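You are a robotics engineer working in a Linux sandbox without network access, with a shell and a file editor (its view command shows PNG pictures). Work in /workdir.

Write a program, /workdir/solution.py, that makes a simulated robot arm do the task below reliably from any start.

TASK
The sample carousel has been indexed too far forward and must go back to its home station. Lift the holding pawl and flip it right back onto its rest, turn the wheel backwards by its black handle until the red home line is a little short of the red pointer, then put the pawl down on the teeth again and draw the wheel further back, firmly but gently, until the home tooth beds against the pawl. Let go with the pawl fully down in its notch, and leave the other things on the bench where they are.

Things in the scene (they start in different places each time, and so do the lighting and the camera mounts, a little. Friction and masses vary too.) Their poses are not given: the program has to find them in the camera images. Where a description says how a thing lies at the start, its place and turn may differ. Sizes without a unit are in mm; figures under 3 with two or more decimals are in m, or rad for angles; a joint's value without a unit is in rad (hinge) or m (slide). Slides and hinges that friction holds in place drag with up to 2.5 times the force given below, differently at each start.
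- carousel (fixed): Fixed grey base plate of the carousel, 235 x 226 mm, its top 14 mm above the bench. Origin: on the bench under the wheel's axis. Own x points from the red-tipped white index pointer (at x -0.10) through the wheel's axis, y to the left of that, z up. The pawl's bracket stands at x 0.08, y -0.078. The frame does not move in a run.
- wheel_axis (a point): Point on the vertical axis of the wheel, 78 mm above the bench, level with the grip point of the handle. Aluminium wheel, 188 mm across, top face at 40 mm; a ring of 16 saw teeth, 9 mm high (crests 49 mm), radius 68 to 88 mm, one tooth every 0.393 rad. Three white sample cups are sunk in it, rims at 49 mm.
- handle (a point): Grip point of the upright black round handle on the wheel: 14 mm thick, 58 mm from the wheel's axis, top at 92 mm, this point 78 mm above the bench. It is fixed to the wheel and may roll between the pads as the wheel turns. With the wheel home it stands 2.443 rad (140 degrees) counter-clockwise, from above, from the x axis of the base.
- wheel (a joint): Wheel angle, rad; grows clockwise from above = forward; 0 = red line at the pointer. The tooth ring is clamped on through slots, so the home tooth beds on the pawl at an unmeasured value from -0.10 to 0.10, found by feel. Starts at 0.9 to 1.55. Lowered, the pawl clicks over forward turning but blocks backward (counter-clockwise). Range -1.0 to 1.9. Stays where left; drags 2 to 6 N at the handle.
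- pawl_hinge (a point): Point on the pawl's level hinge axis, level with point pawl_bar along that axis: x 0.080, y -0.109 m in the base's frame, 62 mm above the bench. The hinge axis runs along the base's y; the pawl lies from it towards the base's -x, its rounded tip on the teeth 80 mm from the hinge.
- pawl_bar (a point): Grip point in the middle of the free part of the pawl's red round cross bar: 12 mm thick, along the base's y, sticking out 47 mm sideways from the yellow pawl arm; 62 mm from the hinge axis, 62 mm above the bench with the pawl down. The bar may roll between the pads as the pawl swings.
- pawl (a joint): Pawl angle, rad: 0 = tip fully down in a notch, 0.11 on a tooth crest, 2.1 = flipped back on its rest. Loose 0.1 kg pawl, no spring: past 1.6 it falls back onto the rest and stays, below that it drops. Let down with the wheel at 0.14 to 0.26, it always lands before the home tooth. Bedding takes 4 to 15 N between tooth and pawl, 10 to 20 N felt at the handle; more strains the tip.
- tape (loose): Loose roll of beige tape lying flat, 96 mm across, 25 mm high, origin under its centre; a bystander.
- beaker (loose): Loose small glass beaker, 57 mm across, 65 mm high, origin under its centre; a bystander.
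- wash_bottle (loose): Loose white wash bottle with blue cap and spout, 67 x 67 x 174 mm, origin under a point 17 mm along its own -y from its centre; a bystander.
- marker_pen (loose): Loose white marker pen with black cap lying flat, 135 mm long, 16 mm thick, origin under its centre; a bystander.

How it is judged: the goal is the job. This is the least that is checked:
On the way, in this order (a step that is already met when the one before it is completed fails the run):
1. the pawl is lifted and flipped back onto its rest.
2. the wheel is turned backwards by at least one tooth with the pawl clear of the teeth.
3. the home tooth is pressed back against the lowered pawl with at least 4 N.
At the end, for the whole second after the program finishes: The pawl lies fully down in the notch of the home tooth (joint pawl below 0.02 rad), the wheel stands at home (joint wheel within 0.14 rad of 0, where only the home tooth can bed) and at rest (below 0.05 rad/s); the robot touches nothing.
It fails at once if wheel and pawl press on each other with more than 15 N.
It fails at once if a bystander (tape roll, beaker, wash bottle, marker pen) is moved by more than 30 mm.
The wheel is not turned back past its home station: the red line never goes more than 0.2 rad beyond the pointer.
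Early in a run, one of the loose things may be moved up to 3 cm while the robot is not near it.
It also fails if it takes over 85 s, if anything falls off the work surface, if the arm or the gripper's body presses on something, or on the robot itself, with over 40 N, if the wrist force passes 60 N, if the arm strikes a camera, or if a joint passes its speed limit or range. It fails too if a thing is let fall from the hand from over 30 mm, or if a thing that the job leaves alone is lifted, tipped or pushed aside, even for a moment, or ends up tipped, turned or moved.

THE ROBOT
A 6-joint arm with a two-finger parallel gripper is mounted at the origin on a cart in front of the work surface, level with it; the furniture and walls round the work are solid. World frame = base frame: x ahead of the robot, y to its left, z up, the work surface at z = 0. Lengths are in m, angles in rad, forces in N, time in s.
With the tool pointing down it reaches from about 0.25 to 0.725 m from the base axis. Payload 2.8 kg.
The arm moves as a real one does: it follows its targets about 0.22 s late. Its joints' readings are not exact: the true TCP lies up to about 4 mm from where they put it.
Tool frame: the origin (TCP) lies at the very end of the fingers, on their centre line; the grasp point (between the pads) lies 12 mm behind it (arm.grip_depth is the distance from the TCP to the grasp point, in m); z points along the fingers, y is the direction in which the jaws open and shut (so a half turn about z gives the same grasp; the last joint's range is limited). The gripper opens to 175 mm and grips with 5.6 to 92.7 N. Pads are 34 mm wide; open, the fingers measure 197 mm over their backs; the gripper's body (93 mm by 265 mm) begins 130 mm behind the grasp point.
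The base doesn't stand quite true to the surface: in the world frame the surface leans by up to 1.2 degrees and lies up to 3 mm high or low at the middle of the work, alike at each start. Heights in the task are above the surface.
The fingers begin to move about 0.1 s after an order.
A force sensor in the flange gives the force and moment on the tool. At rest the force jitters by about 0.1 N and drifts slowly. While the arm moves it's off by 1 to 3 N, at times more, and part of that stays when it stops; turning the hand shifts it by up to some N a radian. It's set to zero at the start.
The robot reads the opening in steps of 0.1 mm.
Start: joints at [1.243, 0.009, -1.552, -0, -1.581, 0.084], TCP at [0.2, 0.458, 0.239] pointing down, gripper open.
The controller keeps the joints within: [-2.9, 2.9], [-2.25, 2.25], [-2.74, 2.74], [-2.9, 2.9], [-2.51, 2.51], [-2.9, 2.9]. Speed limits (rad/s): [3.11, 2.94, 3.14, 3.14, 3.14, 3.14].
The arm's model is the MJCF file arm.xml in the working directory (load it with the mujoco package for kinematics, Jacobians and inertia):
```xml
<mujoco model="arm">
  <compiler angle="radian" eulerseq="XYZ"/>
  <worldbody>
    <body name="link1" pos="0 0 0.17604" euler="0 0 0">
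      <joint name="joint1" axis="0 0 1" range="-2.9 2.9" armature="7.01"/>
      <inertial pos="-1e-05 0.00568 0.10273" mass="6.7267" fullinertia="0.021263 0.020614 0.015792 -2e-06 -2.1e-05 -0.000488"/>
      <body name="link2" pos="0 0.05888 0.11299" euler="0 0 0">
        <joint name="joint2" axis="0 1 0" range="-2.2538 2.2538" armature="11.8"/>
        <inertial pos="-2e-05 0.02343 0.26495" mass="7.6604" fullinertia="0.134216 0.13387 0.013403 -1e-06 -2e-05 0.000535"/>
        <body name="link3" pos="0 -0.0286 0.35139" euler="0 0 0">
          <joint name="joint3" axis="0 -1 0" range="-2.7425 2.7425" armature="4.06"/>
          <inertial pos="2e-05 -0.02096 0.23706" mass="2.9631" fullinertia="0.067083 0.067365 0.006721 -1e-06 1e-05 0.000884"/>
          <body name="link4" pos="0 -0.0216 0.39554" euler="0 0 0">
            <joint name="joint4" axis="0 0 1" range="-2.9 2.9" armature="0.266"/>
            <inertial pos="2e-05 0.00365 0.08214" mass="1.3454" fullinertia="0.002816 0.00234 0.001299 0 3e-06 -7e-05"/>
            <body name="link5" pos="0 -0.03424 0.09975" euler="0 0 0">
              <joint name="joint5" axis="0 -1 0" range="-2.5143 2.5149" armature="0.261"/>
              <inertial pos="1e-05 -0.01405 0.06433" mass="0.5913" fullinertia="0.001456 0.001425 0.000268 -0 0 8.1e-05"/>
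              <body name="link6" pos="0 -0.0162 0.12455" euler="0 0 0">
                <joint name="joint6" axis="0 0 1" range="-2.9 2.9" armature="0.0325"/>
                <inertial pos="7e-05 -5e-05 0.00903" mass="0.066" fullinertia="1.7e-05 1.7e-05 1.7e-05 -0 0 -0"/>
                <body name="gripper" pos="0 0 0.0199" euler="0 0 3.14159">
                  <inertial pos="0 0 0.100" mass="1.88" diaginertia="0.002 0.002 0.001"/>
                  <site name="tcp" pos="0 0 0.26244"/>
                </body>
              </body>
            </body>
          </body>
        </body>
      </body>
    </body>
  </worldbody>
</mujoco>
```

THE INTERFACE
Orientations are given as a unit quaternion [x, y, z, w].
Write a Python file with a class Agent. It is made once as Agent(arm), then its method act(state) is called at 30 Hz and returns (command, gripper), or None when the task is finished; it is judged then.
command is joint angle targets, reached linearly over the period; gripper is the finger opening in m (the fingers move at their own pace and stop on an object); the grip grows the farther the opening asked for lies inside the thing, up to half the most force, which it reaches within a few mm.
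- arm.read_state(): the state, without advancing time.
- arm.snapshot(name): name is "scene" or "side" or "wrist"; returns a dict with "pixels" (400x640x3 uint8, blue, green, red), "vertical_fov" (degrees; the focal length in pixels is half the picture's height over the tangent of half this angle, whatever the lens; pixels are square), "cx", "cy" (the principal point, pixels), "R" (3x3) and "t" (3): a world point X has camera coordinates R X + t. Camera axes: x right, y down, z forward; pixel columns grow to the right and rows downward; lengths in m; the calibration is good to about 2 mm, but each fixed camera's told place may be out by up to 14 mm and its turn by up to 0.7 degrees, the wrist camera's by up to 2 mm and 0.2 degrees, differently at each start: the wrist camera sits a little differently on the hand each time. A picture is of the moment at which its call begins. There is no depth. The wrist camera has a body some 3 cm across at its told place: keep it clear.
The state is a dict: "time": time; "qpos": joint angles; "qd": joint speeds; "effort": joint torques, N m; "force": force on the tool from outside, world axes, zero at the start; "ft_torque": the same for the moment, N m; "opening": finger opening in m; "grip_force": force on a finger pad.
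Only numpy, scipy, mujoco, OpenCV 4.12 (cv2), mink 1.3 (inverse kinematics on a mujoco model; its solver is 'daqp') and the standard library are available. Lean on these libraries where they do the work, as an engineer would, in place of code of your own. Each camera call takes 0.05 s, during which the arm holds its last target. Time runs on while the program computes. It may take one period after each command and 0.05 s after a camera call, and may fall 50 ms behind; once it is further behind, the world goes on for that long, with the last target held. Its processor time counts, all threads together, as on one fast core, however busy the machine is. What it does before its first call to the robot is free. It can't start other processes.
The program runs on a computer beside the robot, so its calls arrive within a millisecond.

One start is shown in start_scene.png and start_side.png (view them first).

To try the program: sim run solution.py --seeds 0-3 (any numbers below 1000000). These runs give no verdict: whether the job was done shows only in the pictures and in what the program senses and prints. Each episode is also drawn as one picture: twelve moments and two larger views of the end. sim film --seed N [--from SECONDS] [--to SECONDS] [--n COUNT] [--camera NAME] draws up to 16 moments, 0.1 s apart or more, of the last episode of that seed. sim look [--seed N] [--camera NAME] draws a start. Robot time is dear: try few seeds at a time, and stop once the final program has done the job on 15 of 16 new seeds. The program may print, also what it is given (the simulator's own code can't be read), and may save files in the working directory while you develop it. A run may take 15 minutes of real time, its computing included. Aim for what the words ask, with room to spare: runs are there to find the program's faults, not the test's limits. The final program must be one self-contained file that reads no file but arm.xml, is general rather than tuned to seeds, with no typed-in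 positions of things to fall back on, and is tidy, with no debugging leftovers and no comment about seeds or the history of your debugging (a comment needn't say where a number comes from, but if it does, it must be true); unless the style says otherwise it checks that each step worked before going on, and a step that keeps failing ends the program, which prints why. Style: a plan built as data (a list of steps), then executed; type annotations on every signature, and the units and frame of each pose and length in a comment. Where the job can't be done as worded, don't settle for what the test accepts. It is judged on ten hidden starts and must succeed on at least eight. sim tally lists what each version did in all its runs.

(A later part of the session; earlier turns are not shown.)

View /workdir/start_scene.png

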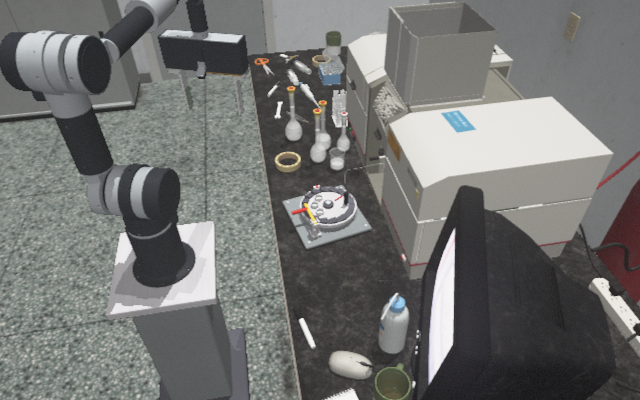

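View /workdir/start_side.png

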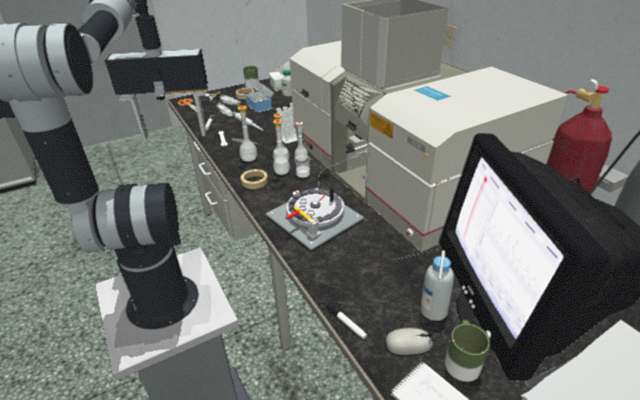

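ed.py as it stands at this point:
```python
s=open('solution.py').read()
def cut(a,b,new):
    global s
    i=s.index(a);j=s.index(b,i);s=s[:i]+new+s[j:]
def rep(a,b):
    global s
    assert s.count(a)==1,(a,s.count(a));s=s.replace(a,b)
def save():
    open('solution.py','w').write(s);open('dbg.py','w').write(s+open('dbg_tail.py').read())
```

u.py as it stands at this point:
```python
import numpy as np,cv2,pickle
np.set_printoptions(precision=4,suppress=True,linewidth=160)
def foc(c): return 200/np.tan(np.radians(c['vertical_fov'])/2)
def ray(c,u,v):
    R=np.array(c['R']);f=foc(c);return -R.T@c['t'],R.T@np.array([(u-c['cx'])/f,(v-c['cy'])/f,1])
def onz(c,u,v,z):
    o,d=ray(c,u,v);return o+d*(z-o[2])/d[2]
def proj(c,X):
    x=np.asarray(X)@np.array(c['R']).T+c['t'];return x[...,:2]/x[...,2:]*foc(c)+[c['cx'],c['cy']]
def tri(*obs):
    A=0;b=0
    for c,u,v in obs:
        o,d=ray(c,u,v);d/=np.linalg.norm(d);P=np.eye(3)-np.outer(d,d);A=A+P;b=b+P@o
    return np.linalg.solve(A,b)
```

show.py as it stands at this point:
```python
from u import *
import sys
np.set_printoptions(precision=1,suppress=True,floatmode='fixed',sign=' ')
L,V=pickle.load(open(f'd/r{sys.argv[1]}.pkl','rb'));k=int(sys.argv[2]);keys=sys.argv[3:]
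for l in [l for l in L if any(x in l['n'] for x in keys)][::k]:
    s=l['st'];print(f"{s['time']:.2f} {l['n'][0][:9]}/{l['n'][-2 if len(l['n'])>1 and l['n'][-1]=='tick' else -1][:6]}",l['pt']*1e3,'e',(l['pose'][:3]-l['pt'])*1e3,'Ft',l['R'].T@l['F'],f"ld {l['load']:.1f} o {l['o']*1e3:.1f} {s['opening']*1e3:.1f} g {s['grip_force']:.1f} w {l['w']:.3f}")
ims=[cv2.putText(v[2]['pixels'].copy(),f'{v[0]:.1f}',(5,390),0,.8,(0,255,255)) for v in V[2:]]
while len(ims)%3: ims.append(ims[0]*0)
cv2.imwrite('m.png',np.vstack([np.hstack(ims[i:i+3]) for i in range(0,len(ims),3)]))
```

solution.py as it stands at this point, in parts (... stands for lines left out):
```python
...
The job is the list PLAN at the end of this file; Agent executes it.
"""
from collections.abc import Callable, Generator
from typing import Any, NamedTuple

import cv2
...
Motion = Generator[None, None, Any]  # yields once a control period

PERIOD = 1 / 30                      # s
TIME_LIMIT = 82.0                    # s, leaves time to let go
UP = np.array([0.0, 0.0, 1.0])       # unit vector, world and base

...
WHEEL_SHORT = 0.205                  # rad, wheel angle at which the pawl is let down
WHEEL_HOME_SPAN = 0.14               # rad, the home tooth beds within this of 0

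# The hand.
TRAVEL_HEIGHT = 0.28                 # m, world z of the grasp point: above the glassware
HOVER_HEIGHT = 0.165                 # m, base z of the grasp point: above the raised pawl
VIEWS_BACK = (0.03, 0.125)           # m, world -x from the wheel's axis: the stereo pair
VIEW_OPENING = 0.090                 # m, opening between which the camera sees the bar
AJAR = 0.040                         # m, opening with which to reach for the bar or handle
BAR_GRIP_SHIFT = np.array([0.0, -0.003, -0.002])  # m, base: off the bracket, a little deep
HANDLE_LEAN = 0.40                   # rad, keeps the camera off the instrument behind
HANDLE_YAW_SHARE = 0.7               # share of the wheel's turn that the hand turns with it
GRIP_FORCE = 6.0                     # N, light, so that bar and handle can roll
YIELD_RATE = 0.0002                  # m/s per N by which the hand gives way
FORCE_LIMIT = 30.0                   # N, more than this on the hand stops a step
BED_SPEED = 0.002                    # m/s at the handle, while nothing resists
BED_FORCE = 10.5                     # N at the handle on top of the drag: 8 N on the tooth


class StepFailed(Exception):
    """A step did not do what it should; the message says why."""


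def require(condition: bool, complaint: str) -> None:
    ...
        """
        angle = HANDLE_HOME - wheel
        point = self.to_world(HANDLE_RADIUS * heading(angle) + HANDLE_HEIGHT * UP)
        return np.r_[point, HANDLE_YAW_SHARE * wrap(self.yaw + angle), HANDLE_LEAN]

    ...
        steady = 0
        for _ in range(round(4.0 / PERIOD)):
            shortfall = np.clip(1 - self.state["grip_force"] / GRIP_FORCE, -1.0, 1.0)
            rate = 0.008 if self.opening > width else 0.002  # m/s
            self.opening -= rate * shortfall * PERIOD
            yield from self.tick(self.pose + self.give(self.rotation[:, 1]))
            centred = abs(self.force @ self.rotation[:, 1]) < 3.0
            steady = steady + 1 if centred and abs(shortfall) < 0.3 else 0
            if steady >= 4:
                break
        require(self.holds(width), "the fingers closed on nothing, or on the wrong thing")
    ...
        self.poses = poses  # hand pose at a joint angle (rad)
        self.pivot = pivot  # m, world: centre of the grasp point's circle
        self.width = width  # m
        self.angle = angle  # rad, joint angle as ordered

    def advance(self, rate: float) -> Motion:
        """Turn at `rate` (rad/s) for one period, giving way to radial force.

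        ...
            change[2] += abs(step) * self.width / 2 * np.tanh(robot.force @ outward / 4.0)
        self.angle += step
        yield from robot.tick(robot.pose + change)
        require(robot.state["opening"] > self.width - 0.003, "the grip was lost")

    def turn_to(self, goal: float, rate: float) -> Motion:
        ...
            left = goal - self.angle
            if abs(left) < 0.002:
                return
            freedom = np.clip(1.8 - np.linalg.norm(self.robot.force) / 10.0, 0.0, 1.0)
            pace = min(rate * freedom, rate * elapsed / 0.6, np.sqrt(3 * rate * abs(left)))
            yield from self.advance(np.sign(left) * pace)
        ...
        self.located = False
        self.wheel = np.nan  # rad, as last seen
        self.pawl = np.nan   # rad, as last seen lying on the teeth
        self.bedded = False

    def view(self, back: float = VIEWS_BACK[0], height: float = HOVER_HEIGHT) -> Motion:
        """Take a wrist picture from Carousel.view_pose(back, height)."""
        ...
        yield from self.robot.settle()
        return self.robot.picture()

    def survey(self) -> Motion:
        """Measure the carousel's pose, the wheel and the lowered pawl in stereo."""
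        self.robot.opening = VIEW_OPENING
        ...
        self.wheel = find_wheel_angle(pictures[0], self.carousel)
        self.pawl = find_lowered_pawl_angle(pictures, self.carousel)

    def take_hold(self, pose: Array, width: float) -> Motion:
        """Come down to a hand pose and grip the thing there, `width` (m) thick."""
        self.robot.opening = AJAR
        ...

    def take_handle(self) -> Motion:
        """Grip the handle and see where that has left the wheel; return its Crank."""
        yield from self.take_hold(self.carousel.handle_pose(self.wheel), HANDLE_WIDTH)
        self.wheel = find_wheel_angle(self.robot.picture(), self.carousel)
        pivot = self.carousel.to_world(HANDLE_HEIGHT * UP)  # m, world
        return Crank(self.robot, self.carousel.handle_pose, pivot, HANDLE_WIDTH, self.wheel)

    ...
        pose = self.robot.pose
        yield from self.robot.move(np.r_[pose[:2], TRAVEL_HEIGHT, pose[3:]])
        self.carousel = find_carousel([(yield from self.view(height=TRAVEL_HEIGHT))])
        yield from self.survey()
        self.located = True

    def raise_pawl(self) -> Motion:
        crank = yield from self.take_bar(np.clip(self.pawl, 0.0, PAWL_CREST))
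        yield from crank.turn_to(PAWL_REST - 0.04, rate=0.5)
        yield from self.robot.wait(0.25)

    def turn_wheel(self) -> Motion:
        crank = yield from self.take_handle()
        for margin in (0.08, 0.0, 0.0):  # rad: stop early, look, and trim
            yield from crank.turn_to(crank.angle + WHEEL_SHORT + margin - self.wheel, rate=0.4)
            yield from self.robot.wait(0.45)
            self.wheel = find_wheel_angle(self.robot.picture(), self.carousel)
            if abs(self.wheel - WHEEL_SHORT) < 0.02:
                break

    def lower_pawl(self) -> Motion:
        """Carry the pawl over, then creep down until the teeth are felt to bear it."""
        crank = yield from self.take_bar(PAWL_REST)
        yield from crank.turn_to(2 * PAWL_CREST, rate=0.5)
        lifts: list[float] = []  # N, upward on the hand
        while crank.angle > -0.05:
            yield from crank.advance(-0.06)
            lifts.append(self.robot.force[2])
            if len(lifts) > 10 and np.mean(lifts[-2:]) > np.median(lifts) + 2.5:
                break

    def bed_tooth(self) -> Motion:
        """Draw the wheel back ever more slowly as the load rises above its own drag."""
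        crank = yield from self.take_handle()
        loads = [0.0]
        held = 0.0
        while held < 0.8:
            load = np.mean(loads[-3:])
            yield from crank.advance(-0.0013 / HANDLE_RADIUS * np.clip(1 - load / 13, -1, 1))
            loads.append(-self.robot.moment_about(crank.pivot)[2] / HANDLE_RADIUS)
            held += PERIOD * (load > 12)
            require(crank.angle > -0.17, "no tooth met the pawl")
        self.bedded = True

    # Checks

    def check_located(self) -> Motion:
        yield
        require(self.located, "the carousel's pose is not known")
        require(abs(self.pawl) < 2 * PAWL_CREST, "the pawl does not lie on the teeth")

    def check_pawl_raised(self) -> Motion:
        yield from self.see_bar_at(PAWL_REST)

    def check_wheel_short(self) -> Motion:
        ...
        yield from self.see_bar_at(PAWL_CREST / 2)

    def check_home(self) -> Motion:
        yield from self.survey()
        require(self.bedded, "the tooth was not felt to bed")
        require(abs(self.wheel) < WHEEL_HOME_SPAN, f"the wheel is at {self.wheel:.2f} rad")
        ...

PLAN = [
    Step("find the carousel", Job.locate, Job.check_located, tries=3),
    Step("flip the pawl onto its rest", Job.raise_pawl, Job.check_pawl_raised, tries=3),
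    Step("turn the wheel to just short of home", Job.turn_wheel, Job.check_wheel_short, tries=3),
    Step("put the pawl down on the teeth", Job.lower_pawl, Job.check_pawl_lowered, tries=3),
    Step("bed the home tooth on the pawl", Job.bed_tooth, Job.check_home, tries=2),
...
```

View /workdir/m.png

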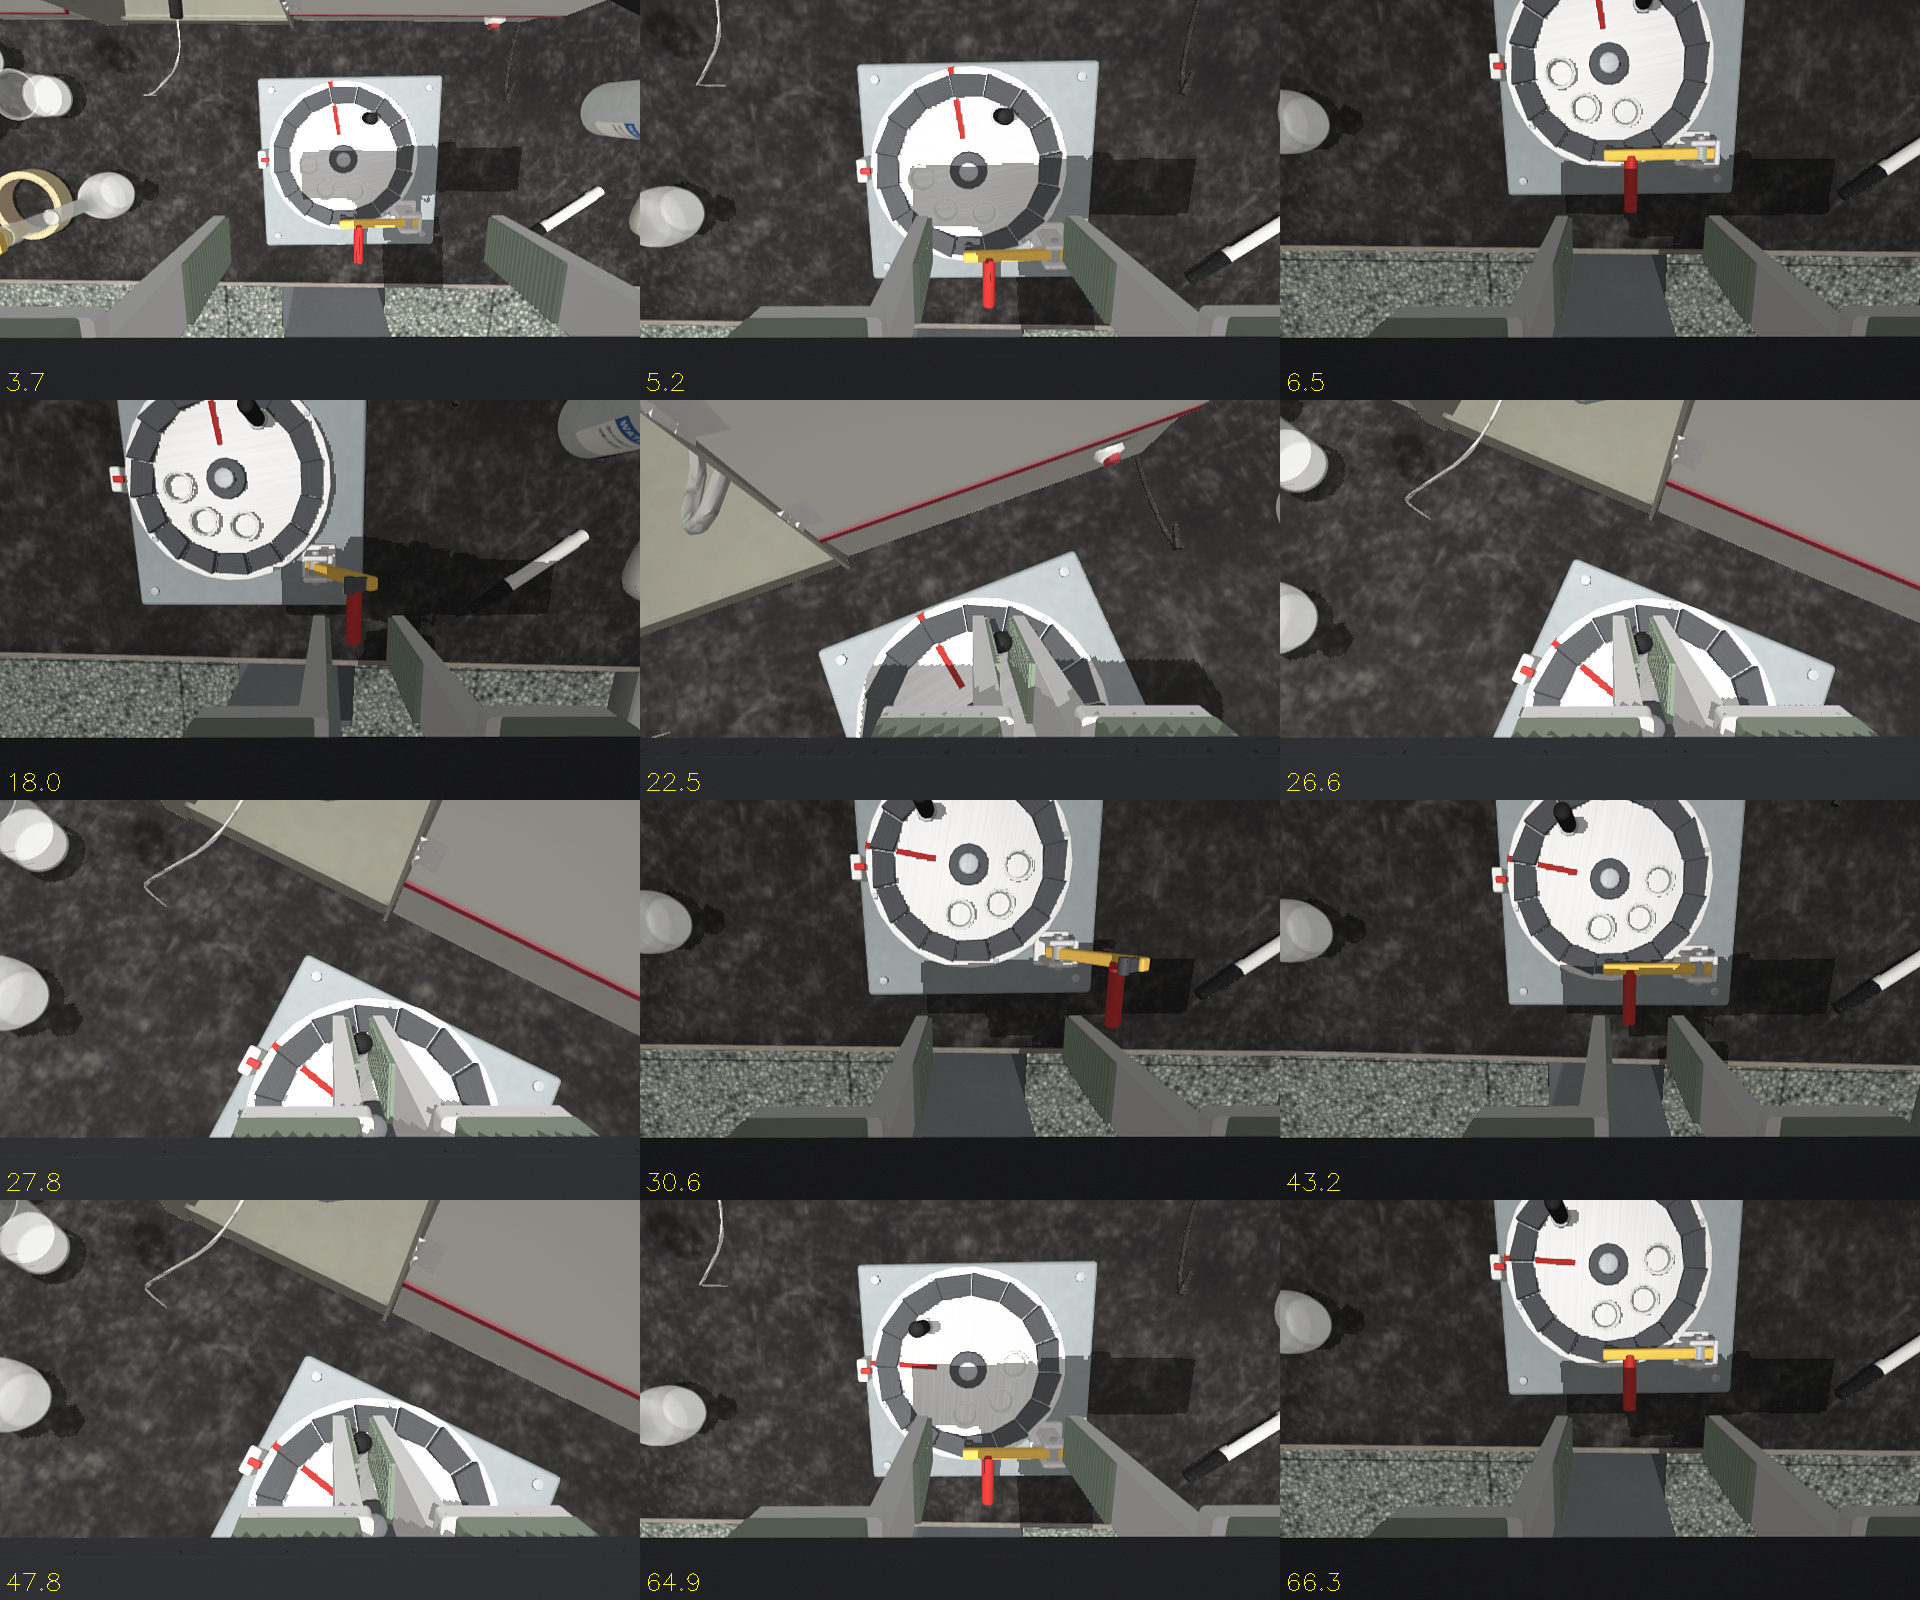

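```bash
cd /workdir; python - <<'E'
from ed import *
cut('TIME_LIMIT','UP =','')
rep('HOVER_HEIGHT = 0.165','HOVER_HEIGHT = 0.175')
cut('BAR_GRIP_SHIFT =','HANDLE_LEAN','BAR_GRIP_SHIFT = np.array([0.0, -0.005, -0.007])  # m, base: off the rim, with room to roll\n')
cut('BED_SPEED =','\n\nclass StepFailed','''BED_SPEED = 0.0028                   # m/s at the handle, while only the drag resists
BED_FORCE = 11.0                     # N at the handle on top of the drag: 8 N on the tooth
''')
rep('''
# The hand.''','''WHEEL_STOP = -0.16                   # rad, never drawn back further than this
LEAST_DRAG = 2.0                     # N at the handle

# The hand.''')
rep('''        self.angle = angle  # rad, joint angle as ordered
''','''        self.angle = angle  # rad, joint angle as ordered
        self.moments = [robot.moment_about(pivot)[2]]  # N m about world z, one a period
''')
rep('''        require(robot.state["opening"] > self.width''','''        self.moments.append(robot.moment_about(self.pivot)[2])
        require(robot.state["opening"] > self.width''')
rep('np.clip(1.8 - np','np.clip(2.2 - np')
rep('[:, 1]) < 3.0','[:, 1]) < 5.0')
rep('if steady >= 4','if steady >= 6')
rep('rate = 0.008 if self.opening > width else 0.002','rate = 0.008 if self.opening > width else 0.001')
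cut('    def survey','    def take_hold','''    def stereo_pair(self) -> Motion:
        """Take two wrist pictures of the carousel from different places."""
        self.robot.opening = VIEW_OPENING
        pictures = []
        for back in VIEWS_BACK:
            pictures.append((yield from self.view(back)))
        return pictures

    def read_joints(self, pictures: list[Picture]) -> None:
        """Measure the wheel and the lowered pawl in a stereo pair."""
        self.wheel = find_wheel_angle(pictures[0], self.carousel)
        self.pawl = find_lowered_pawl_angle(pictures, self.carousel)

    def glance_at_wheel(self) -> None:
        """Measure the wheel while holding it, unless the fingers hide its line."""
        with suppress(StepFailed):
            self.wheel = find_wheel_angle(self.robot.picture(), self.carousel)

''')
rep('from typing','from contextlib import suppress\nfrom typing')
rep('''HANDLE_WIDTH)
        self.wheel = find_wheel_angle(self.robot.picture(), self.carousel)
''','''HANDLE_WIDTH)
        self.glance_at_wheel()
''')
rep('''        yield from self.survey()
        self.located = True''','''        pictures = yield from self.stereo_pair()
        self.carousel = refine_carousel(pictures, self.carousel)
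        self.read_joints(pictures)
        self.located = True''')
rep('        yield from self.survey()\n','        self.read_joints((yield from self.stereo_pair()))\n')
rep('''        self.bedded = False
''','''        self.drag = LEAST_DRAG  # N at the handle, felt while turning the free wheel
        self.bedded = False
''')
cut('    def turn_wheel','    # Checks','''    def turn_wheel(self) -> Motion:
        crank = yield from self.take_handle()
        for goal in (WHEEL_SHORT + 0.08, WHEEL_SHORT, WHEEL_SHORT):  # stop early, look, trim
            yield from crank.turn_to(crank.angle + goal - self.wheel, rate=0.4)
            yield from self.robot.wait(0.45)
            self.drag = max(self.drag, -np.median(crank.moments) / HANDLE_RADIUS)
            self.wheel = goal
            self.glance_at_wheel()
            if abs(self.wheel - WHEEL_SHORT) < 0.02:
                break

    def lower_pawl(self) -> Motion:
        """Carry the pawl over, then creep down until the teeth are felt to bear it."""
        robot = self.robot
        crank = yield from self.take_bar(PAWL_REST)
        yield from crank.turn_to(PAWL_CREST + 0.09, rate=0.5)
        lowest = self.carousel.bar_pose(-0.05)[2]  # m, world z
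        creep = np.r_[-0.004 * PERIOD * UP, 0.0, 0.0]  # change of hand pose a period
        lifts: list[float] = []  # N, upward on the hand
        while robot.pose[2] > lowest:
            yield from robot.tick(robot.pose + creep + robot.give(robot.rotation[:, 1]))
            lifts.append(robot.force[2])
            if len(lifts) > 10 and np.mean(lifts[-2:]) > np.median(lifts) + 2.0:
                break

    def bed_tooth(self) -> Motion:
        """Draw the wheel back, ever more slowly as the load rises above its own drag."""
        robot = self.robot
        crank = yield from self.take_handle()
        start = bearing(robot.point - crank.pivot)  # rad, world
        held = 0.0  # s under nearly the full load
        while held < 0.6:
            load = -np.mean(crank.moments[-3:]) / HANDLE_RADIUS  # N at the handle
            shortfall = np.clip(1 - (load - self.drag) / BED_FORCE, -1.0, 1.0)
            held += PERIOD * (shortfall < 0.15)
            yield from crank.advance(-shortfall * BED_SPEED / HANDLE_RADIUS)
            turned = wrap(bearing(robot.point - crank.pivot) - start)  # rad, backwards
            require(self.wheel - turned > WHEEL_STOP, "no tooth met the pawl")
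        print(f"bedded with {load:.1f} N at the handle, of which {self.drag:.1f} N is drag")
        self.bedded = True

''')
save()
E
cat > summ.py <<'E'
from u import *
import sys,solution as S
np.set_printoptions(precision=1,suppress=True,floatmode='fixed',linewidth=220)
for r in sys.argv[1:]:
    L,V=pickle.load(open(f'd/r{r}.pkl','rb'));c=S.Carousel(*L[-1]['c'])
    sel=lambda *k:[l for l in L if all(x in l['n'] for x in k)]
    mx=lambda q:max(np.linalg.norm(l['F']) for l in q)
    print(f"== {r} at",c.origin*1e3,f"yaw {np.degrees(c.yaw)+90:.0f} pawl0 {sel('raise_pawl')[0]['p']:.3f} end {L[-1]['p']:.3f}; free max F {mx(sel('take_hold','move')):.1f} / {mx(sel('view')):.1f}")
    print(' grips',[f"{len(g)/30:.1f}s {mx(g):.0f}N g{g[-1]['st']['grip_force']:.1f}" for k in('raise_pawl','turn_wheel','lower_pawl','bed_tooth') if (g:=sel(k,'grip'))])
    Rb=S.Rotation.from_euler('z',c.yaw).as_matrix()
    q=sel('raise_pawl','advance');e=sel('raise_pawl')[-1];print(f" raise F {mx(q):.1f} off",(e['pt']-c.bar_pose(2.06)[:3])@Rb*1e3,'Fend',e['F']@Rb)
    q=sel('turn_wheel','advance')
    if q: print(f" turn F {mx(q):.1f} drag {np.median([l['load'] for l in q]):.1f} wheel",list(dict.fromkeys(round(float(l['w']),3) for l in L if l['w']==l['w'])))
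    q=[l for l in L if l['n']==['lower_pawl','tick']]
    if q:
        i=[id(l) for l in L].index(id(q[-1]));print(f" lower F {mx(sel('lower_pawl','advance')):.1f} creep {len(q)/30:.1f}s dz {(q[-1]['pt'][2]-c.bar_pose(0)[2])*1e3:.1f} Fz",np.array([l['F'][2] for l in L[i-22:i+8:2]]))
    q=sel('bed_tooth','advance')
    if q: print(f" bed {len(q)/30:.1f}s F {mx(q):.1f} maxload {max(l['load'] for l in q):.1f} pred {q[0]['w']-S.bearing(q[-1]['pt']-c.origin)+S.bearing(q[0]['pt']-c.origin):.3f}",np.array([l['load'] for l in q[::10]]))
E
sim run dbg.py --seeds 14-15; sim run dbg.py --seeds 17; sim run dbg.py --seeds 28; python summ.py 2 3 4 5
```

```text
seed 14: ran (59.85 s, 0.05 s of it while the program computed)
  peaks (forces smoothed over 0.04 s; joint_speed as a share of its limit): {'wrist_N': 17.11, 'joint_speed': 0.37}
  printed:
    find the carousel: done at 7 s, wheel at 1.305 rad
    flip the pawl onto its rest: done at 18 s, wheel at 1.305 rad
    turn the wheel to just short of home: done at 31 s, wheel at 0.193 rad
    put the pawl down on the teeth: done at 43 s, wheel at 0.193 rad
    bedded with 15.0 N at the handle, of which 4.8 N is drag
    bed the home tooth on the pawl: done at 58 s, wheel at 0.002 rad
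    log 2 Carousel(origin=array([ 0.5072184 , -0.04071265,  0.00487167]), yaw=-1.1651658656580213) -0.028407882975452617
seed 15: ran (58.53 s)
  peaks (forces smoothed over 0.04 s; joint_speed as a share of its limit): {'wrist_N': 15.98, 'joint_speed': 0.35}
  printed:
    find the carousel: done at 6 s, wheel at 1.262 rad
    flip the pawl onto its rest: done at 17 s, wheel at 1.262 rad
    turn the wheel to just short of home: done at 30 s, wheel at 0.189 rad
    put the pawl down on the teeth: done at 40 s, wheel at 0.189 rad
    bedded with 14.0 N at the handle, of which 3.7 N is drag
    bed the home tooth on the pawl: done at 57 s, wheel at -0.079 rad
    log 3 Carousel(origin=array([0.52347644, 0.19661683, 0.00171573]), yaw=-1.223238503602512) -0.017054270508646614
seed 14 drawn, picture: /workdir/pics/film_6_14.png
seed 15 drawn, picture: /workdir/pics/film_6_15.png
2 run
seed 17: ran (58.96 s, 0.06 s of it while the program computed)
  peaks (forces smoothed over 0.04 s; joint_speed as a share of its limit): {'wrist_N': 13.79, 'joint_speed': 0.36}
  printed:
    find the carousel: done at 7 s, wheel at 1.046 rad
    flip the pawl onto its rest: done at 18 s, wheel at 1.046 rad
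    turn the wheel to just short of home: done at 30 s, wheel at 0.200 rad
    put the pawl down on the teeth: done at 42 s, wheel at 0.200 rad
    bedded with 13.8 N at the handle, of which 4.1 N is drag
    bed the home tooth on the pawl: done at 58 s, wheel at -0.023 rad
    log 4 Carousel(origin=array([ 0.55208288, -0.08098102,  0.0070819 ]), yaw=-1.4787986515167437) -0.058979768007714324
seed 17 drawn, picture: /workdir/pics/film_7_17.png
1 run
seed 28: ran (55.93 s)
  peaks (forces smoothed over 0.04 s; joint_speed as a share of its limit): {'wrist_N': 20.5, 'joint_speed': 0.29}
  printed:
    find the carousel: done at 6 s, wheel at 0.951 rad
    flip the pawl onto its rest: done at 17 s, wheel at 0.951 rad
    turn the wheel to just short of home: done at 28 s, wheel at 0.198 rad
    put the pawl down on the teeth: done at 39 s, wheel at 0.198 rad
    bedded with 16.1 N at the handle, of which 4.7 N is drag
    bed the home tooth on the pawl: done at 55 s, wheel at -0.035 rad
    log 5 Carousel(origin=array([5.28507771e-01, 1.71600627e-01, 2.64066367e-04]), yaw=-1.7889132170077229) -0.04792446307324265
seed 28 drawn, picture: /workdir/pics/film_8_28.png
1 run
== 2 at [507.2 -40.7   4.9] yaw 23 pawl0 0.000 end -0.028; free max F 3.0 / 3.4
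 grips ['2.2s 7N g5.8', '1.7s 4N g6.7', '1.7s 1N g6.1', '1.7s 3N g6.5']
 raise F 8.9 off [-0.4 -0.3  6.2] Fend [-1.1  3.1  0.1]
 turn F 13.0 drag 4.8 wheel [1.305, 1.303, 0.314, 0.208, 0.193, 0.205, 0.002]
 lower F 6.7 creep 1.9s dz 9.4 Fz [ 0.8  0.9  1.1  0.6  0.7  0.8  1.0  0.9  0.5  0.9  1.4  3.3  5.7  8.1 -0.5]
 bed 6.6s F 17.9 maxload 15.3 pred 0.014 [ 0.3 -1.4  3.6  3.9  3.9  4.5  4.3  4.1  3.9  3.7  4.2  4.3  3.4  4.3  8.8 10.9 12.6 13.0 14.1 15.1]
== 3 at [523.5 196.6   1.7] yaw 20 pawl0 0.035 end -0.017; free max F 2.7 / 4.9
 grips ['2.3s 8N g6.0', '1.8s 6N g6.3', '1.6s 4N g6.8', '1.8s 7N g5.4']
 raise F 8.2 off [ 3.7 -0.1 -4.1] Fend [ 0.2 -0.1 -0.4]
 turn F 13.5 drag 3.5 wheel [1.262, 1.222, 0.329, 0.203, 0.189, 0.181, -0.079]
 lower F 15.6 creep 0.4s dz 9.3 Fz [-0.9 -0.8 -1.3 -0.6 -0.7 -1.5 -0.9 -1.0 -0.5 -0.6  0.0  2.6  5.5  6.8 -0.3]
 bed 7.9s F 16.6 maxload 14.2 pred -0.074 [ 2.2  3.3  4.2  4.0  4.0  3.8  4.1  3.0  3.4  3.5  4.0  3.7  3.0  3.3  3.6  3.4  3.6  3.1  7.6  9.9 11.3 12.4 13.2 14.1]
== 4 at [552.1 -81.0   7.1] yaw 5 pawl0 0.039 end -0.059; free max F 2.8 / 5.2
 grips ['2.6s 11N g5.8', '1.5s 5N g7.2', '1.7s 2N g6.1', '1.5s 6N g6.9']
 raise F 11.1 off [ 0.6 -0.6  5.4] Fend [-0.2  2.4  1.4]
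 turn F 13.2 drag 4.1 wheel [1.046, 1.041, 0.317, 0.21, 0.2, 0.212, -0.023]
 lower F 7.4 creep 1.9s dz 8.4 Fz [ 0.4  0.5  0.7  0.3  0.3  0.2  0.3  0.3  0.3  0.3  0.5  3.2  5.3  7.6 -0.6]
 bed 7.4s F 14.1 maxload 14.1 pred -0.023 [-4.8 -3.9  3.7  4.2  4.6  4.6  4.6  4.9  4.7  5.0  4.6  4.7  5.2  4.7  5.2  4.5  5.4  9.6 11.5 12.5 13.1 13.3 13.8]
== 5 at [528.5 171.6   0.3] yaw -12 pawl0 0.008 end -0.048; free max F 3.3 / 4.1
 grips ['2.2s 11N g5.9', '1.7s 6N g5.7', '1.7s 2N g6.3', '1.6s 4N g5.7']
 raise F 8.5 off [ 3.4 -0.3 -4.5] Fend [-0.3 -0.5 -0.1]
 turn F 12.5 drag 4.6 wheel [0.951, 0.938, 0.328, 0.216, 0.198, 0.212, -0.035]
 lower F 8.1 creep 0.7s dz 11.5 Fz [-0.6 -0.9 -0.8 -0.8 -0.3 -0.3 -0.5 -0.4 -0.3 -0.2  0.3  0.7  5.2  7.3 -0.6]
 bed 7.0s F 20.1 maxload 16.2 pred -0.038 [ 4.3  5.1  4.6  5.1  4.5  4.2  4.6  4.2  4.6  4.4  4.4  5.0  4.6  4.4  4.7  4.7  4.8  8.8 11.9 14.1 15.5]
```

View /workdir/pics/film_6_15.png

View /workdir/pics/film_7_17.png

```bash
cd /workdir; sim tally; python show.py 3 4 lower_pawl | tail -38;  python show.py 4 3 raise_pawl | sed -n 22,55p
```

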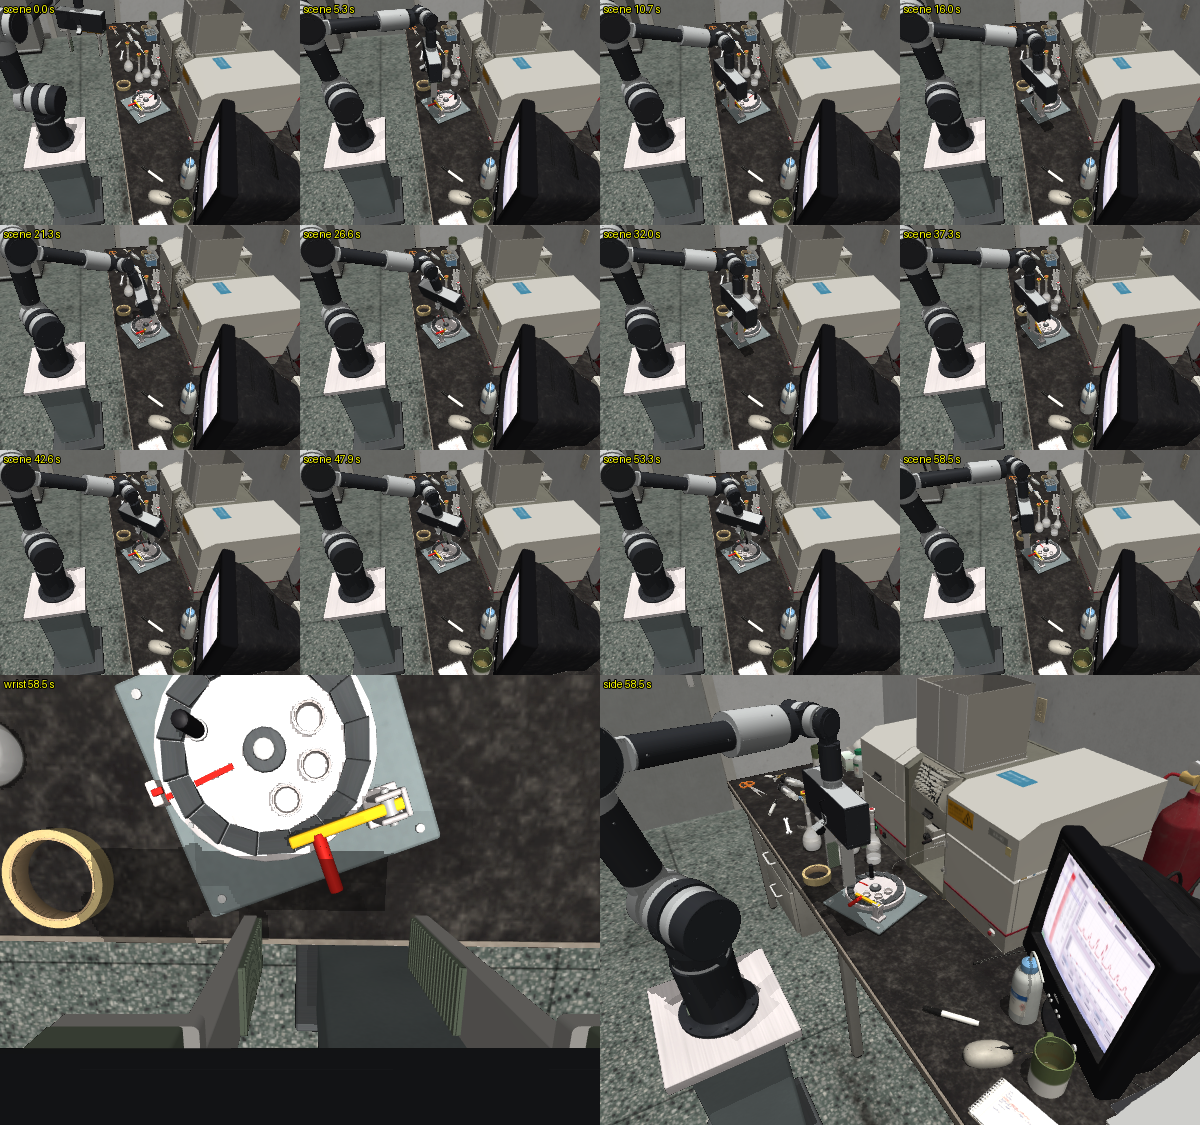

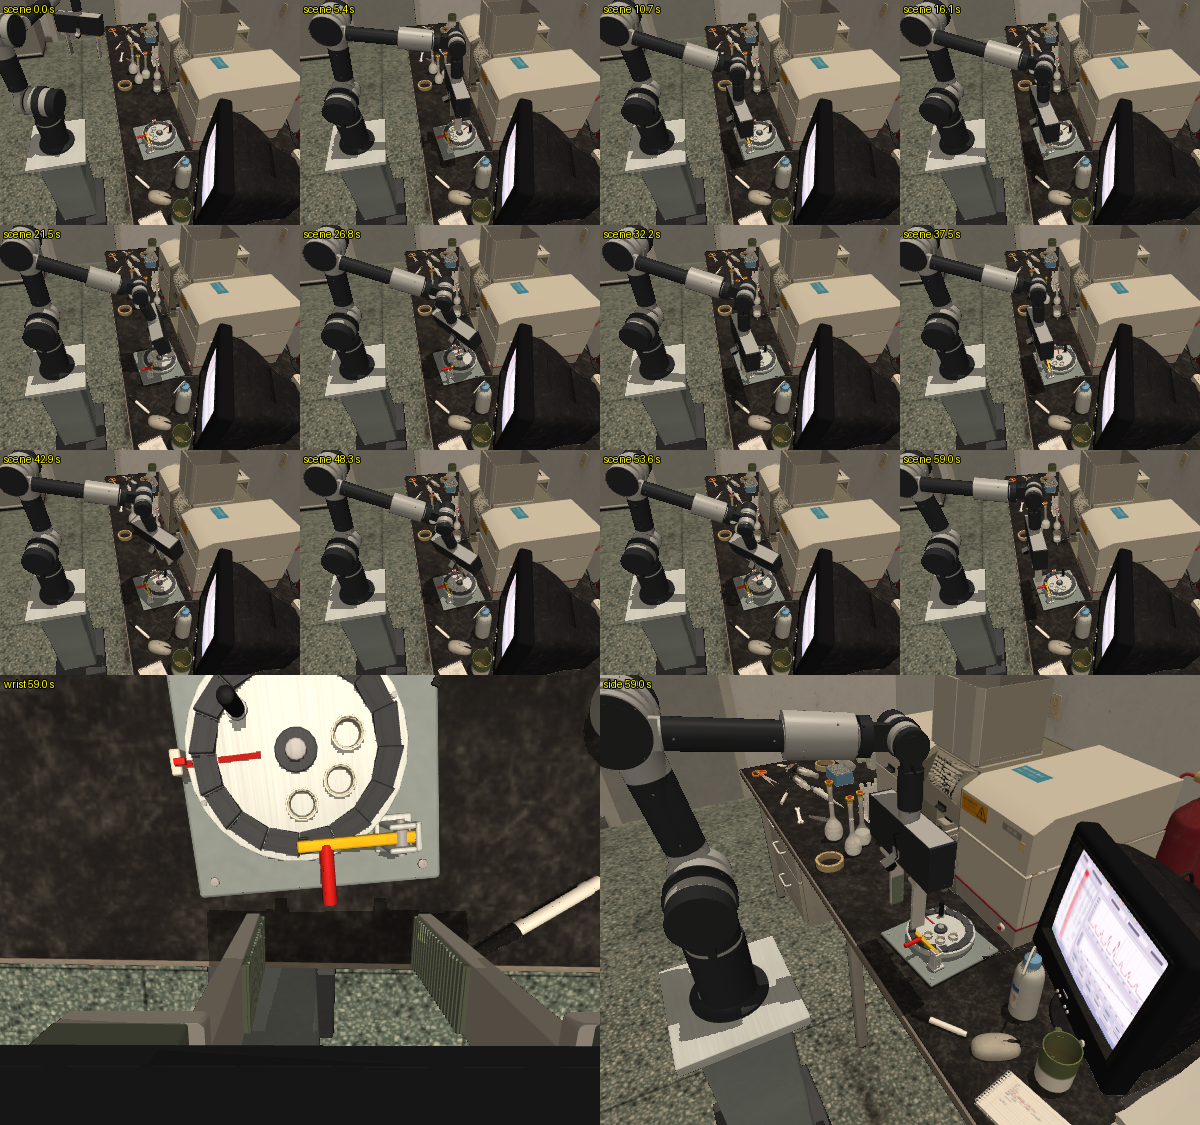

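```text
version 1, probe0.py: 1 runs, on seeds 0; peak wrist force 0 N, highest fall 0 mm, largest shift of a thing to be left alone 0 mm
version 2, probe1.py: 1 runs, on seeds 0; peak wrist force 1 N, highest fall 0 mm, largest shift of a thing to be left alone 0 mm
version 3, dbg.py: 1 runs, on seeds 0; peak wrist force 33 N, highest fall 0 mm, largest shift of a thing to be left alone 0 mm
version 4, dbg.py: 1 runs, on seeds 0; peak wrist force 13 N, highest fall 0 mm, largest shift of a thing to be left alone 0 mm
version 5, dbg.py: 4 runs, on seeds 14-15,17,28; peak wrist force 20 N, highest fall 0 mm, largest shift of a thing to be left alone 1 mm
The program as it stands hasn't run.
33.43 lower_paw/grip [ 454.2   53.0  110.2] e [ 0.1 -0.1 -0.0] Ft [ 0.6  1.6 -1.3] ld -4.1 o 11.7 12.0 g 1.7 w 0.189
33.57 lower_paw/grip [ 454.2   53.0  110.3] e [ 0.1 -0.1 -0.0] Ft [ 0.5  1.6 -1.7] ld -4.2 o 11.7 11.8 g 5.9 w 0.189
33.70 lower_paw/advanc [ 454.2   53.0  110.2] e [ 0.1 -0.1  0.1] Ft [-0.1  2.4 -3.7] ld -4.6 o 11.7 11.8 g 6.9 w 0.189
33.83 lower_paw/advanc [ 454.2   52.9  110.2] e [-0.2  0.5  0.7] Ft [ 0.8  2.4 -3.6] ld -6.1 o 11.7 11.8 g 6.6 w 0.189
33.97 lower_paw/advanc [ 454.2   52.9  110.2] e [-0.6  1.9  1.7] Ft [ 0.2  2.0 -3.6] ld -4.3 o 11.7 11.8 g 6.6 w 0.189
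34.10 lower_paw/advanc [ 454.2   52.9  110.2] e [-1.4  4.1  3.2] Ft [-0.1  2.8 -3.9] ld -6.1 o 11.7 11.8 g 6.6 w 0.189
34.23 lower_paw/advanc [ 454.0   53.5  110.5] e [-2.2  6.4  4.8] Ft [ 0.5  5.0 -5.0] ld -12.0 o 11.7 11.8 g 6.8 w 0.189
34.37 lower_paw/advanc [ 453.0   56.1  112.0] e [-2.6  7.4  5.2] Ft [ 1.3  5.2 -4.9] ld -13.3 o 11.7 11.8 g 6.7 w 0.189
34.50 lower_paw/advanc [ 451.7   59.4  113.9] e [-2.6  7.8  4.9] Ft [ 2.2  2.4 -0.2] ld -9.5 o 11.7 11.8 g 6.6 w 0.189
34.63 lower_paw/advanc [ 450.2   63.5  115.8] e [-2.5  7.5  3.5] Ft [ 3.8  0.3  6.0] ld -7.6 o 11.7 11.8 g 6.5 w 0.189
34.77 lower_paw/advanc [ 448.6   67.8  117.5] e [-2.3  7.1  2.0] Ft [  3.8   0.5  10.2] ld -7.4 o 11.7 11.8 g 6.5 w 0.189
34.90 lower_paw/advanc [ 447.2   72.0  118.7] e [-2.1  6.4  0.4] Ft [ 2.1 -0.2 14.0] ld -3.1 o 11.7 11.8 g 6.5 w 0.189
35.03 lower_paw/advanc [ 445.9   75.6  119.5] e [-2.0  6.1 -1.0] Ft [-1.0  0.4 11.0] ld 1.1 o 11.7 11.8 g 6.6 w 0.189
35.17 lower_paw/advanc [ 444.7   78.8  119.8] e [-2.3  6.8 -1.8] Ft [-4.2  1.7  1.7] ld 2.9 o 11.7 11.8 g 6.6 w 0.189
35.30 lower_paw/advanc [ 443.3   82.3  119.7] e [-2.3  7.1 -2.0] Ft [-0.8  2.5 -1.2] ld -4.1 o 11.7 11.8 g 6.6 w 0.189
35.43 lower_paw/advanc [ 441.9   86.2  119.0] e [-2.2  7.0 -1.7] Ft [-0.1  1.6 -2.3] ld -3.2 o 11.7 11.8 g 6.6 w 0.189
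35.57 lower_paw/advanc [ 440.5   90.1  118.0] e [-2.2  6.9 -1.5] Ft [-0.1  1.6 -0.5] ld -3.2 o 11.7 11.8 g 6.6 w 0.189
35.70 lower_paw/advanc [ 439.1   94.0  117.1] e [-2.2  6.8 -1.8] Ft [-0.7  2.3 -0.4] ld -3.5 o 11.7 11.8 g 6.6 w 0.189
35.83 lower_paw/advanc [ 437.8   97.7  116.1] e [-2.1  6.7 -2.3] Ft [-1.7  1.7 -0.7] ld -1.5 o 11.7 11.8 g 6.6 w 0.189
35.97 lower_paw/advanc [ 436.5  101.4  114.9] e [-2.1  6.5 -2.7] Ft [-2.3  1.1 -0.7] ld 0.4 o 11.7 11.8 g 6.6 w 0.189
36.10 lower_paw/advanc [ 435.2  105.0  113.4] e [-2.1  6.3 -3.2] Ft [-1.3  1.3 -0.1] ld -1.5 o 11.7 11.8 g 6.6 w 0.189
36.23 lower_paw/advanc [ 433.9  108.5  111.7] e [-2.0  6.1 -3.7] Ft [-2.6  1.6 -1.5] ld -0.4 o 11.7 11.8 g 6.6 w 0.189
36.37 lower_paw/advanc [ 432.7  111.9  109.9] e [-1.9  5.9 -4.4] Ft [-3.4  2.5 -0.1] ld -2.0 o 11.7 11.8 g 6.6 w 0.189
36.50 lower_paw/advanc [ 431.6  115.1  108.0] e [-1.8  5.6 -5.4] Ft [-3.7  3.7  4.0] ld -3.7 o 11.7 11.8 g 6.6 w 0.189
36.63 lower_paw/advanc [ 430.5  118.2  105.7] e [-1.7  5.3 -6.4] Ft [-4.1  3.2  1.8] ld -2.8 o 11.7 11.8 g 6.6 w 0.189
36.77 lower_paw/advanc [ 429.5  121.3  102.6] e [-1.7  4.8 -6.5] Ft [-5.3  1.1 -1.3] ld 1.8 o 11.7 11.8 g 6.5 w 0.189
36.90 lower_paw/advanc [ 428.6  124.1   99.1] e [-1.7  4.4 -6.2] Ft [-4.6  1.0 -0.5] ld 1.5 o 11.7 11.8 g 6.6 w 0.189
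37.03 lower_paw/advanc [ 427.8  126.7   95.7] e [-1.7  4.1 -6.3] Ft [-3.9  1.5 -0.3] ld 0.1 o 11.7 11.8 g 6.6 w 0.189
37.17 lower_paw/advanc [ 427.0  129.0   92.3] e [-1.6  3.7 -6.5] Ft [-3.1  1.3 -1.2] ld -0.3 o 11.7 11.8 g 6.6 w 0.189
37.30 lower_paw/advanc [ 426.2  131.2   88.8] e [-1.5  3.3 -6.8] Ft [-3.2  1.5  0.5] ld -0.3 o 11.7 11.8 g 6.6 w 0.189
37.43 lower_paw/advanc [ 425.5  133.1   85.1] e [-1.3  2.9 -7.1] Ft [-1.9  3.2  0.9] ld -4.5 o 11.7 11.8 g 6.6 w 0.189
37.57 lower_paw/advanc [ 425.0  134.7   81.2] e [-1.2  2.5 -7.2] Ft [-1.7  2.9  0.7] ld -4.3 o 11.7 11.8 g 6.6 w 0.189
37.70 lower_paw/advanc [ 424.5  136.0   77.3] e [-1.0  2.0 -6.5] Ft [-1.4  4.8  1.0] ld -8.0 o 11.7 11.8 g 6.7 w 0.189
37.83 lower_paw/advanc [ 424.2  136.9   73.6] e [-0.8  1.4 -5.3] Ft [-0.3  6.0  1.3] ld -11.0 o 11.7 11.8 g 6.7 w 0.189
37.97 lower_paw/advanc [ 424.0  137.4   70.6] e [-0.7  1.0 -3.8] Ft [-0.6  7.3  0.7] ld -13.3 o 11.7 11.8 g 6.8 w 0.189
38.10 lower_paw/lower_ [ 423.9  137.7   68.4] e [-0.6  0.6 -2.2] Ft [-0.5  6.6  0.9] ld -12.2 o 11.7 11.8 g 6.8 w 0.189
38.23 lower_paw/lower_ [ 423.9  137.8   67.1] e [-0.5  0.3 -1.4] Ft [-0.8  6.3  0.5] ld -11.1 o 11.7 11.8 g 6.7 w 0.189
38.37 lower_paw/lower_ [ 423.9  137.8   66.3] e [-0.4  0.2 -1.2] Ft [-0.9  4.5  0.0] ld -8.0 o 11.7 11.8 g 6.6 w 0.189
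9.12 raise_paw/wait [ 440.5 -109.5   65.1] e [-0.2  0.1 -0.6] Ft [-0.0  0.1 -0.3] ld -0.2 o 40.0 40.0 g 0.0 w 1.046
9.22 raise_paw/settle [ 440.4 -109.5   64.9] e [-0.2  0.1 -0.4] Ft [-0.1 -0.3 -0.2] ld 1.0 o 40.0 40.0 g 0.0 w 1.046
9.32 raise_paw/settle [ 440.3 -109.5   64.7] e [-0.1  0.1 -0.2] Ft [ 0.3 -0.4 -0.3] ld 1.1 o 40.0 40.0 g 0.0 w 1.046
9.42 raise_paw/wait [ 440.3 -109.5   64.6] e [-0.1  0.1 -0.1] Ft [-0.5 -0.1 -0.1] ld 0.5 o 19.0 40.0 g 0.0 w 1.046
9.52 raise_paw/wait [ 440.3 -109.5   64.6] e [-0.0  0.1 -0.1] Ft [-0.2 -0.2  0.1] ld 0.3 o 19.0 31.4 g 0.0 w 1.046
9.62 raise_paw/grip [ 440.2 -109.5   64.6] e [-0.0  0.1 -0.0] Ft [-0.4 -0.3 -0.0] ld 0.9 o 18.2 20.6 g 0.0 w 1.046
9.72 raise_paw/grip [ 440.2 -109.5   64.6] e [-0.0  0.1 -0.0] Ft [-0.6  0.2 -0.3] ld -0.1 o 17.4 18.9 g 0.0 w 1.046
9.82 raise_paw/grip [ 440.2 -109.5   64.5] e [-0.0  0.1 -0.0] Ft [-0.0  0.1  0.3] ld -0.4 o 16.6 17.9 g 0.0 w 1.046
9.92 raise_paw/grip [ 440.2 -109.5   64.5] e [ 0.0  0.1 -0.0] Ft [ 0.0 -0.1 -0.1] ld 0.2 o 15.8 17.1 g 0.0 w 1.046
10.02 raise_paw/grip [ 440.2 -109.5   64.5] e [-0.0  0.1 -0.0] Ft [-0.5  0.2  0.2] ld -0.4 o 15.0 16.3 g 0.0 w 1.046
10.12 raise_paw/grip [ 440.2 -109.5   64.5] e [ 0.0  0.1 -0.0] Ft [-0.4 -0.1  0.1] ld 0.4 o 14.2 15.6 g 0.0 w 1.046
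10.22 raise_paw/grip [ 440.2 -109.5   64.5] e [ 0.0  0.1 -0.0] Ft [-0.2  0.0 -0.4] ld 0.1 o 13.4 14.7 g 0.0 w 1.046
10.32 raise_paw/grip [ 440.3 -109.7   64.6] e [-0.0  0.3 -0.0] Ft [-0.9  2.8  1.0] ld -5.1 o 12.8 13.9 g 1.7 w 1.046
10.42 raise_paw/grip [ 440.3 -110.0   64.6] e [-0.1  0.5 -0.1] Ft [-1.0  5.9  0.8] ld -11.5 o 12.3 13.2 g 2.9 w 1.046
10.52 raise_paw/grip [ 440.4 -110.3   64.6] e [-0.1  0.6 -0.1] Ft [-0.9  7.4  1.5] ld -14.3 o 11.9 12.6 g 3.6 w 1.046
10.62 raise_paw/grip [ 440.4 -110.5   64.6] e [-0.1  0.6 -0.1] Ft [-1.2  8.6  1.3] ld -16.3 o 11.9 12.2 g 4.0 w 1.046
10.72 raise_paw/grip [ 440.4 -110.6   64.6] e [-0.1  0.5 -0.1] Ft [-1.3  8.7  2.0] ld -16.3 o 11.9 12.1 g 4.3 w 1.046
10.82 raise_paw/grip [ 440.4 -110.6   64.5] e [-0.1  0.4  0.0] Ft [-1.0  8.3 -0.2] ld -15.5 o 11.8 12.0 g 4.2 w 1.046
10.92 raise_paw/grip [ 440.4 -110.6   64.5] e [-0.1  0.2  0.0] Ft [-0.9  8.7 -0.7] ld -16.5 o 11.8 12.0 g 4.2 w 1.046
11.02 raise_paw/grip [ 440.4 -110.6   64.5] e [-0.1  0.1  0.1] Ft [-0.9  8.5 -1.6] ld -15.6 o 11.8 12.0 g 4.6 w 1.046
11.12 raise_paw/grip [ 440.4 -110.6   64.4] e [-0.0 -0.1  0.1] Ft [-0.9  8.4 -2.7] ld -15.2 o 11.8 12.0 g 5.2 w 1.046
11.22 raise_paw/grip [ 440.4 -110.6   64.4] e [-0.0 -0.2  0.1] Ft [-0.7  8.3 -4.0] ld -14.8 o 11.8 12.0 g 5.7 w 1.046
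11.32 raise_paw/grip [ 440.4 -110.6   64.4] e [ 0.0 -0.4  0.1] Ft [-1.2  8.4 -4.8] ld -14.8 o 11.8 12.0 g 6.0 w 1.046
11.42 raise_paw/grip [ 440.4 -110.6   64.4] e [ 0.0 -0.6  0.1] Ft [-0.8  8.6 -5.8] ld -15.3 o 11.8 12.0 g 6.2 w 1.046
11.52 raise_paw/grip [ 440.4 -110.6   64.4] e [ 0.1 -0.7  0.2] Ft [-0.7  8.1 -6.3] ld -14.2 o 11.8 12.0 g 6.2 w 1.046
11.62 raise_paw/grip [ 440.3 -110.6   64.3] e [ 0.1 -0.9  0.2] Ft [-1.2  7.7 -7.3] ld -13.4 o 11.8 12.0 g 6.2 w 1.046
11.72 raise_paw/grip [ 440.3 -110.7   64.3] e [ 0.1 -1.0  0.2] Ft [-0.2  5.6 -8.6] ld -9.4 o 11.8 12.0 g 5.8 w 1.046
11.82 raise_paw/grip [ 440.3 -110.7   64.3] e [ 0.1 -1.0  0.2] Ft [ 0.8  3.7 -9.6] ld -6.0 o 11.8 12.0 g 5.7 w 1.046
11.92 raise_paw/advanc [ 440.3 -110.7   64.3] e [ 0.1 -1.1  0.3] Ft [  0.9   2.6 -10.3] ld -3.8 o 11.8 12.0 g 5.8 w 1.046
12.02 raise_paw/advanc [ 440.3 -110.7   64.3] e [ 0.1 -1.1  0.8] Ft [  1.0   1.9 -10.9] ld -2.1 o 11.8 12.0 g 5.9 w 1.046
12.12 raise_paw/advanc [ 440.3 -110.7   64.3] e [ 0.1 -1.2  1.9] Ft [ 1.0  1.2 -8.9] ld -1.2 o 11.8 12.0 g 5.9 w 1.046
12.22 raise_paw/advanc [ 440.3 -110.8   64.3] e [ 0.1 -1.3  3.4] Ft [-0.9  0.2 -7.7] ld 1.7 o 11.8 12.0 g 5.9 w 1.046
12.32 raise_paw/advanc [ 440.3 -110.8   64.4] e [ 0.2 -1.5  5.3] Ft [-1.4 -0.6 -4.0] ld 3.4 o 11.8 12.0 g 5.9 w 1.046
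12.42 raise_paw/advanc [ 440.3 -110.8   65.0] e [ 0.3 -1.8  7.3] Ft [ 0.7  0.3  2.0] ld 0.8 o 11.8 12.0 g 5.6 w 1.046
```

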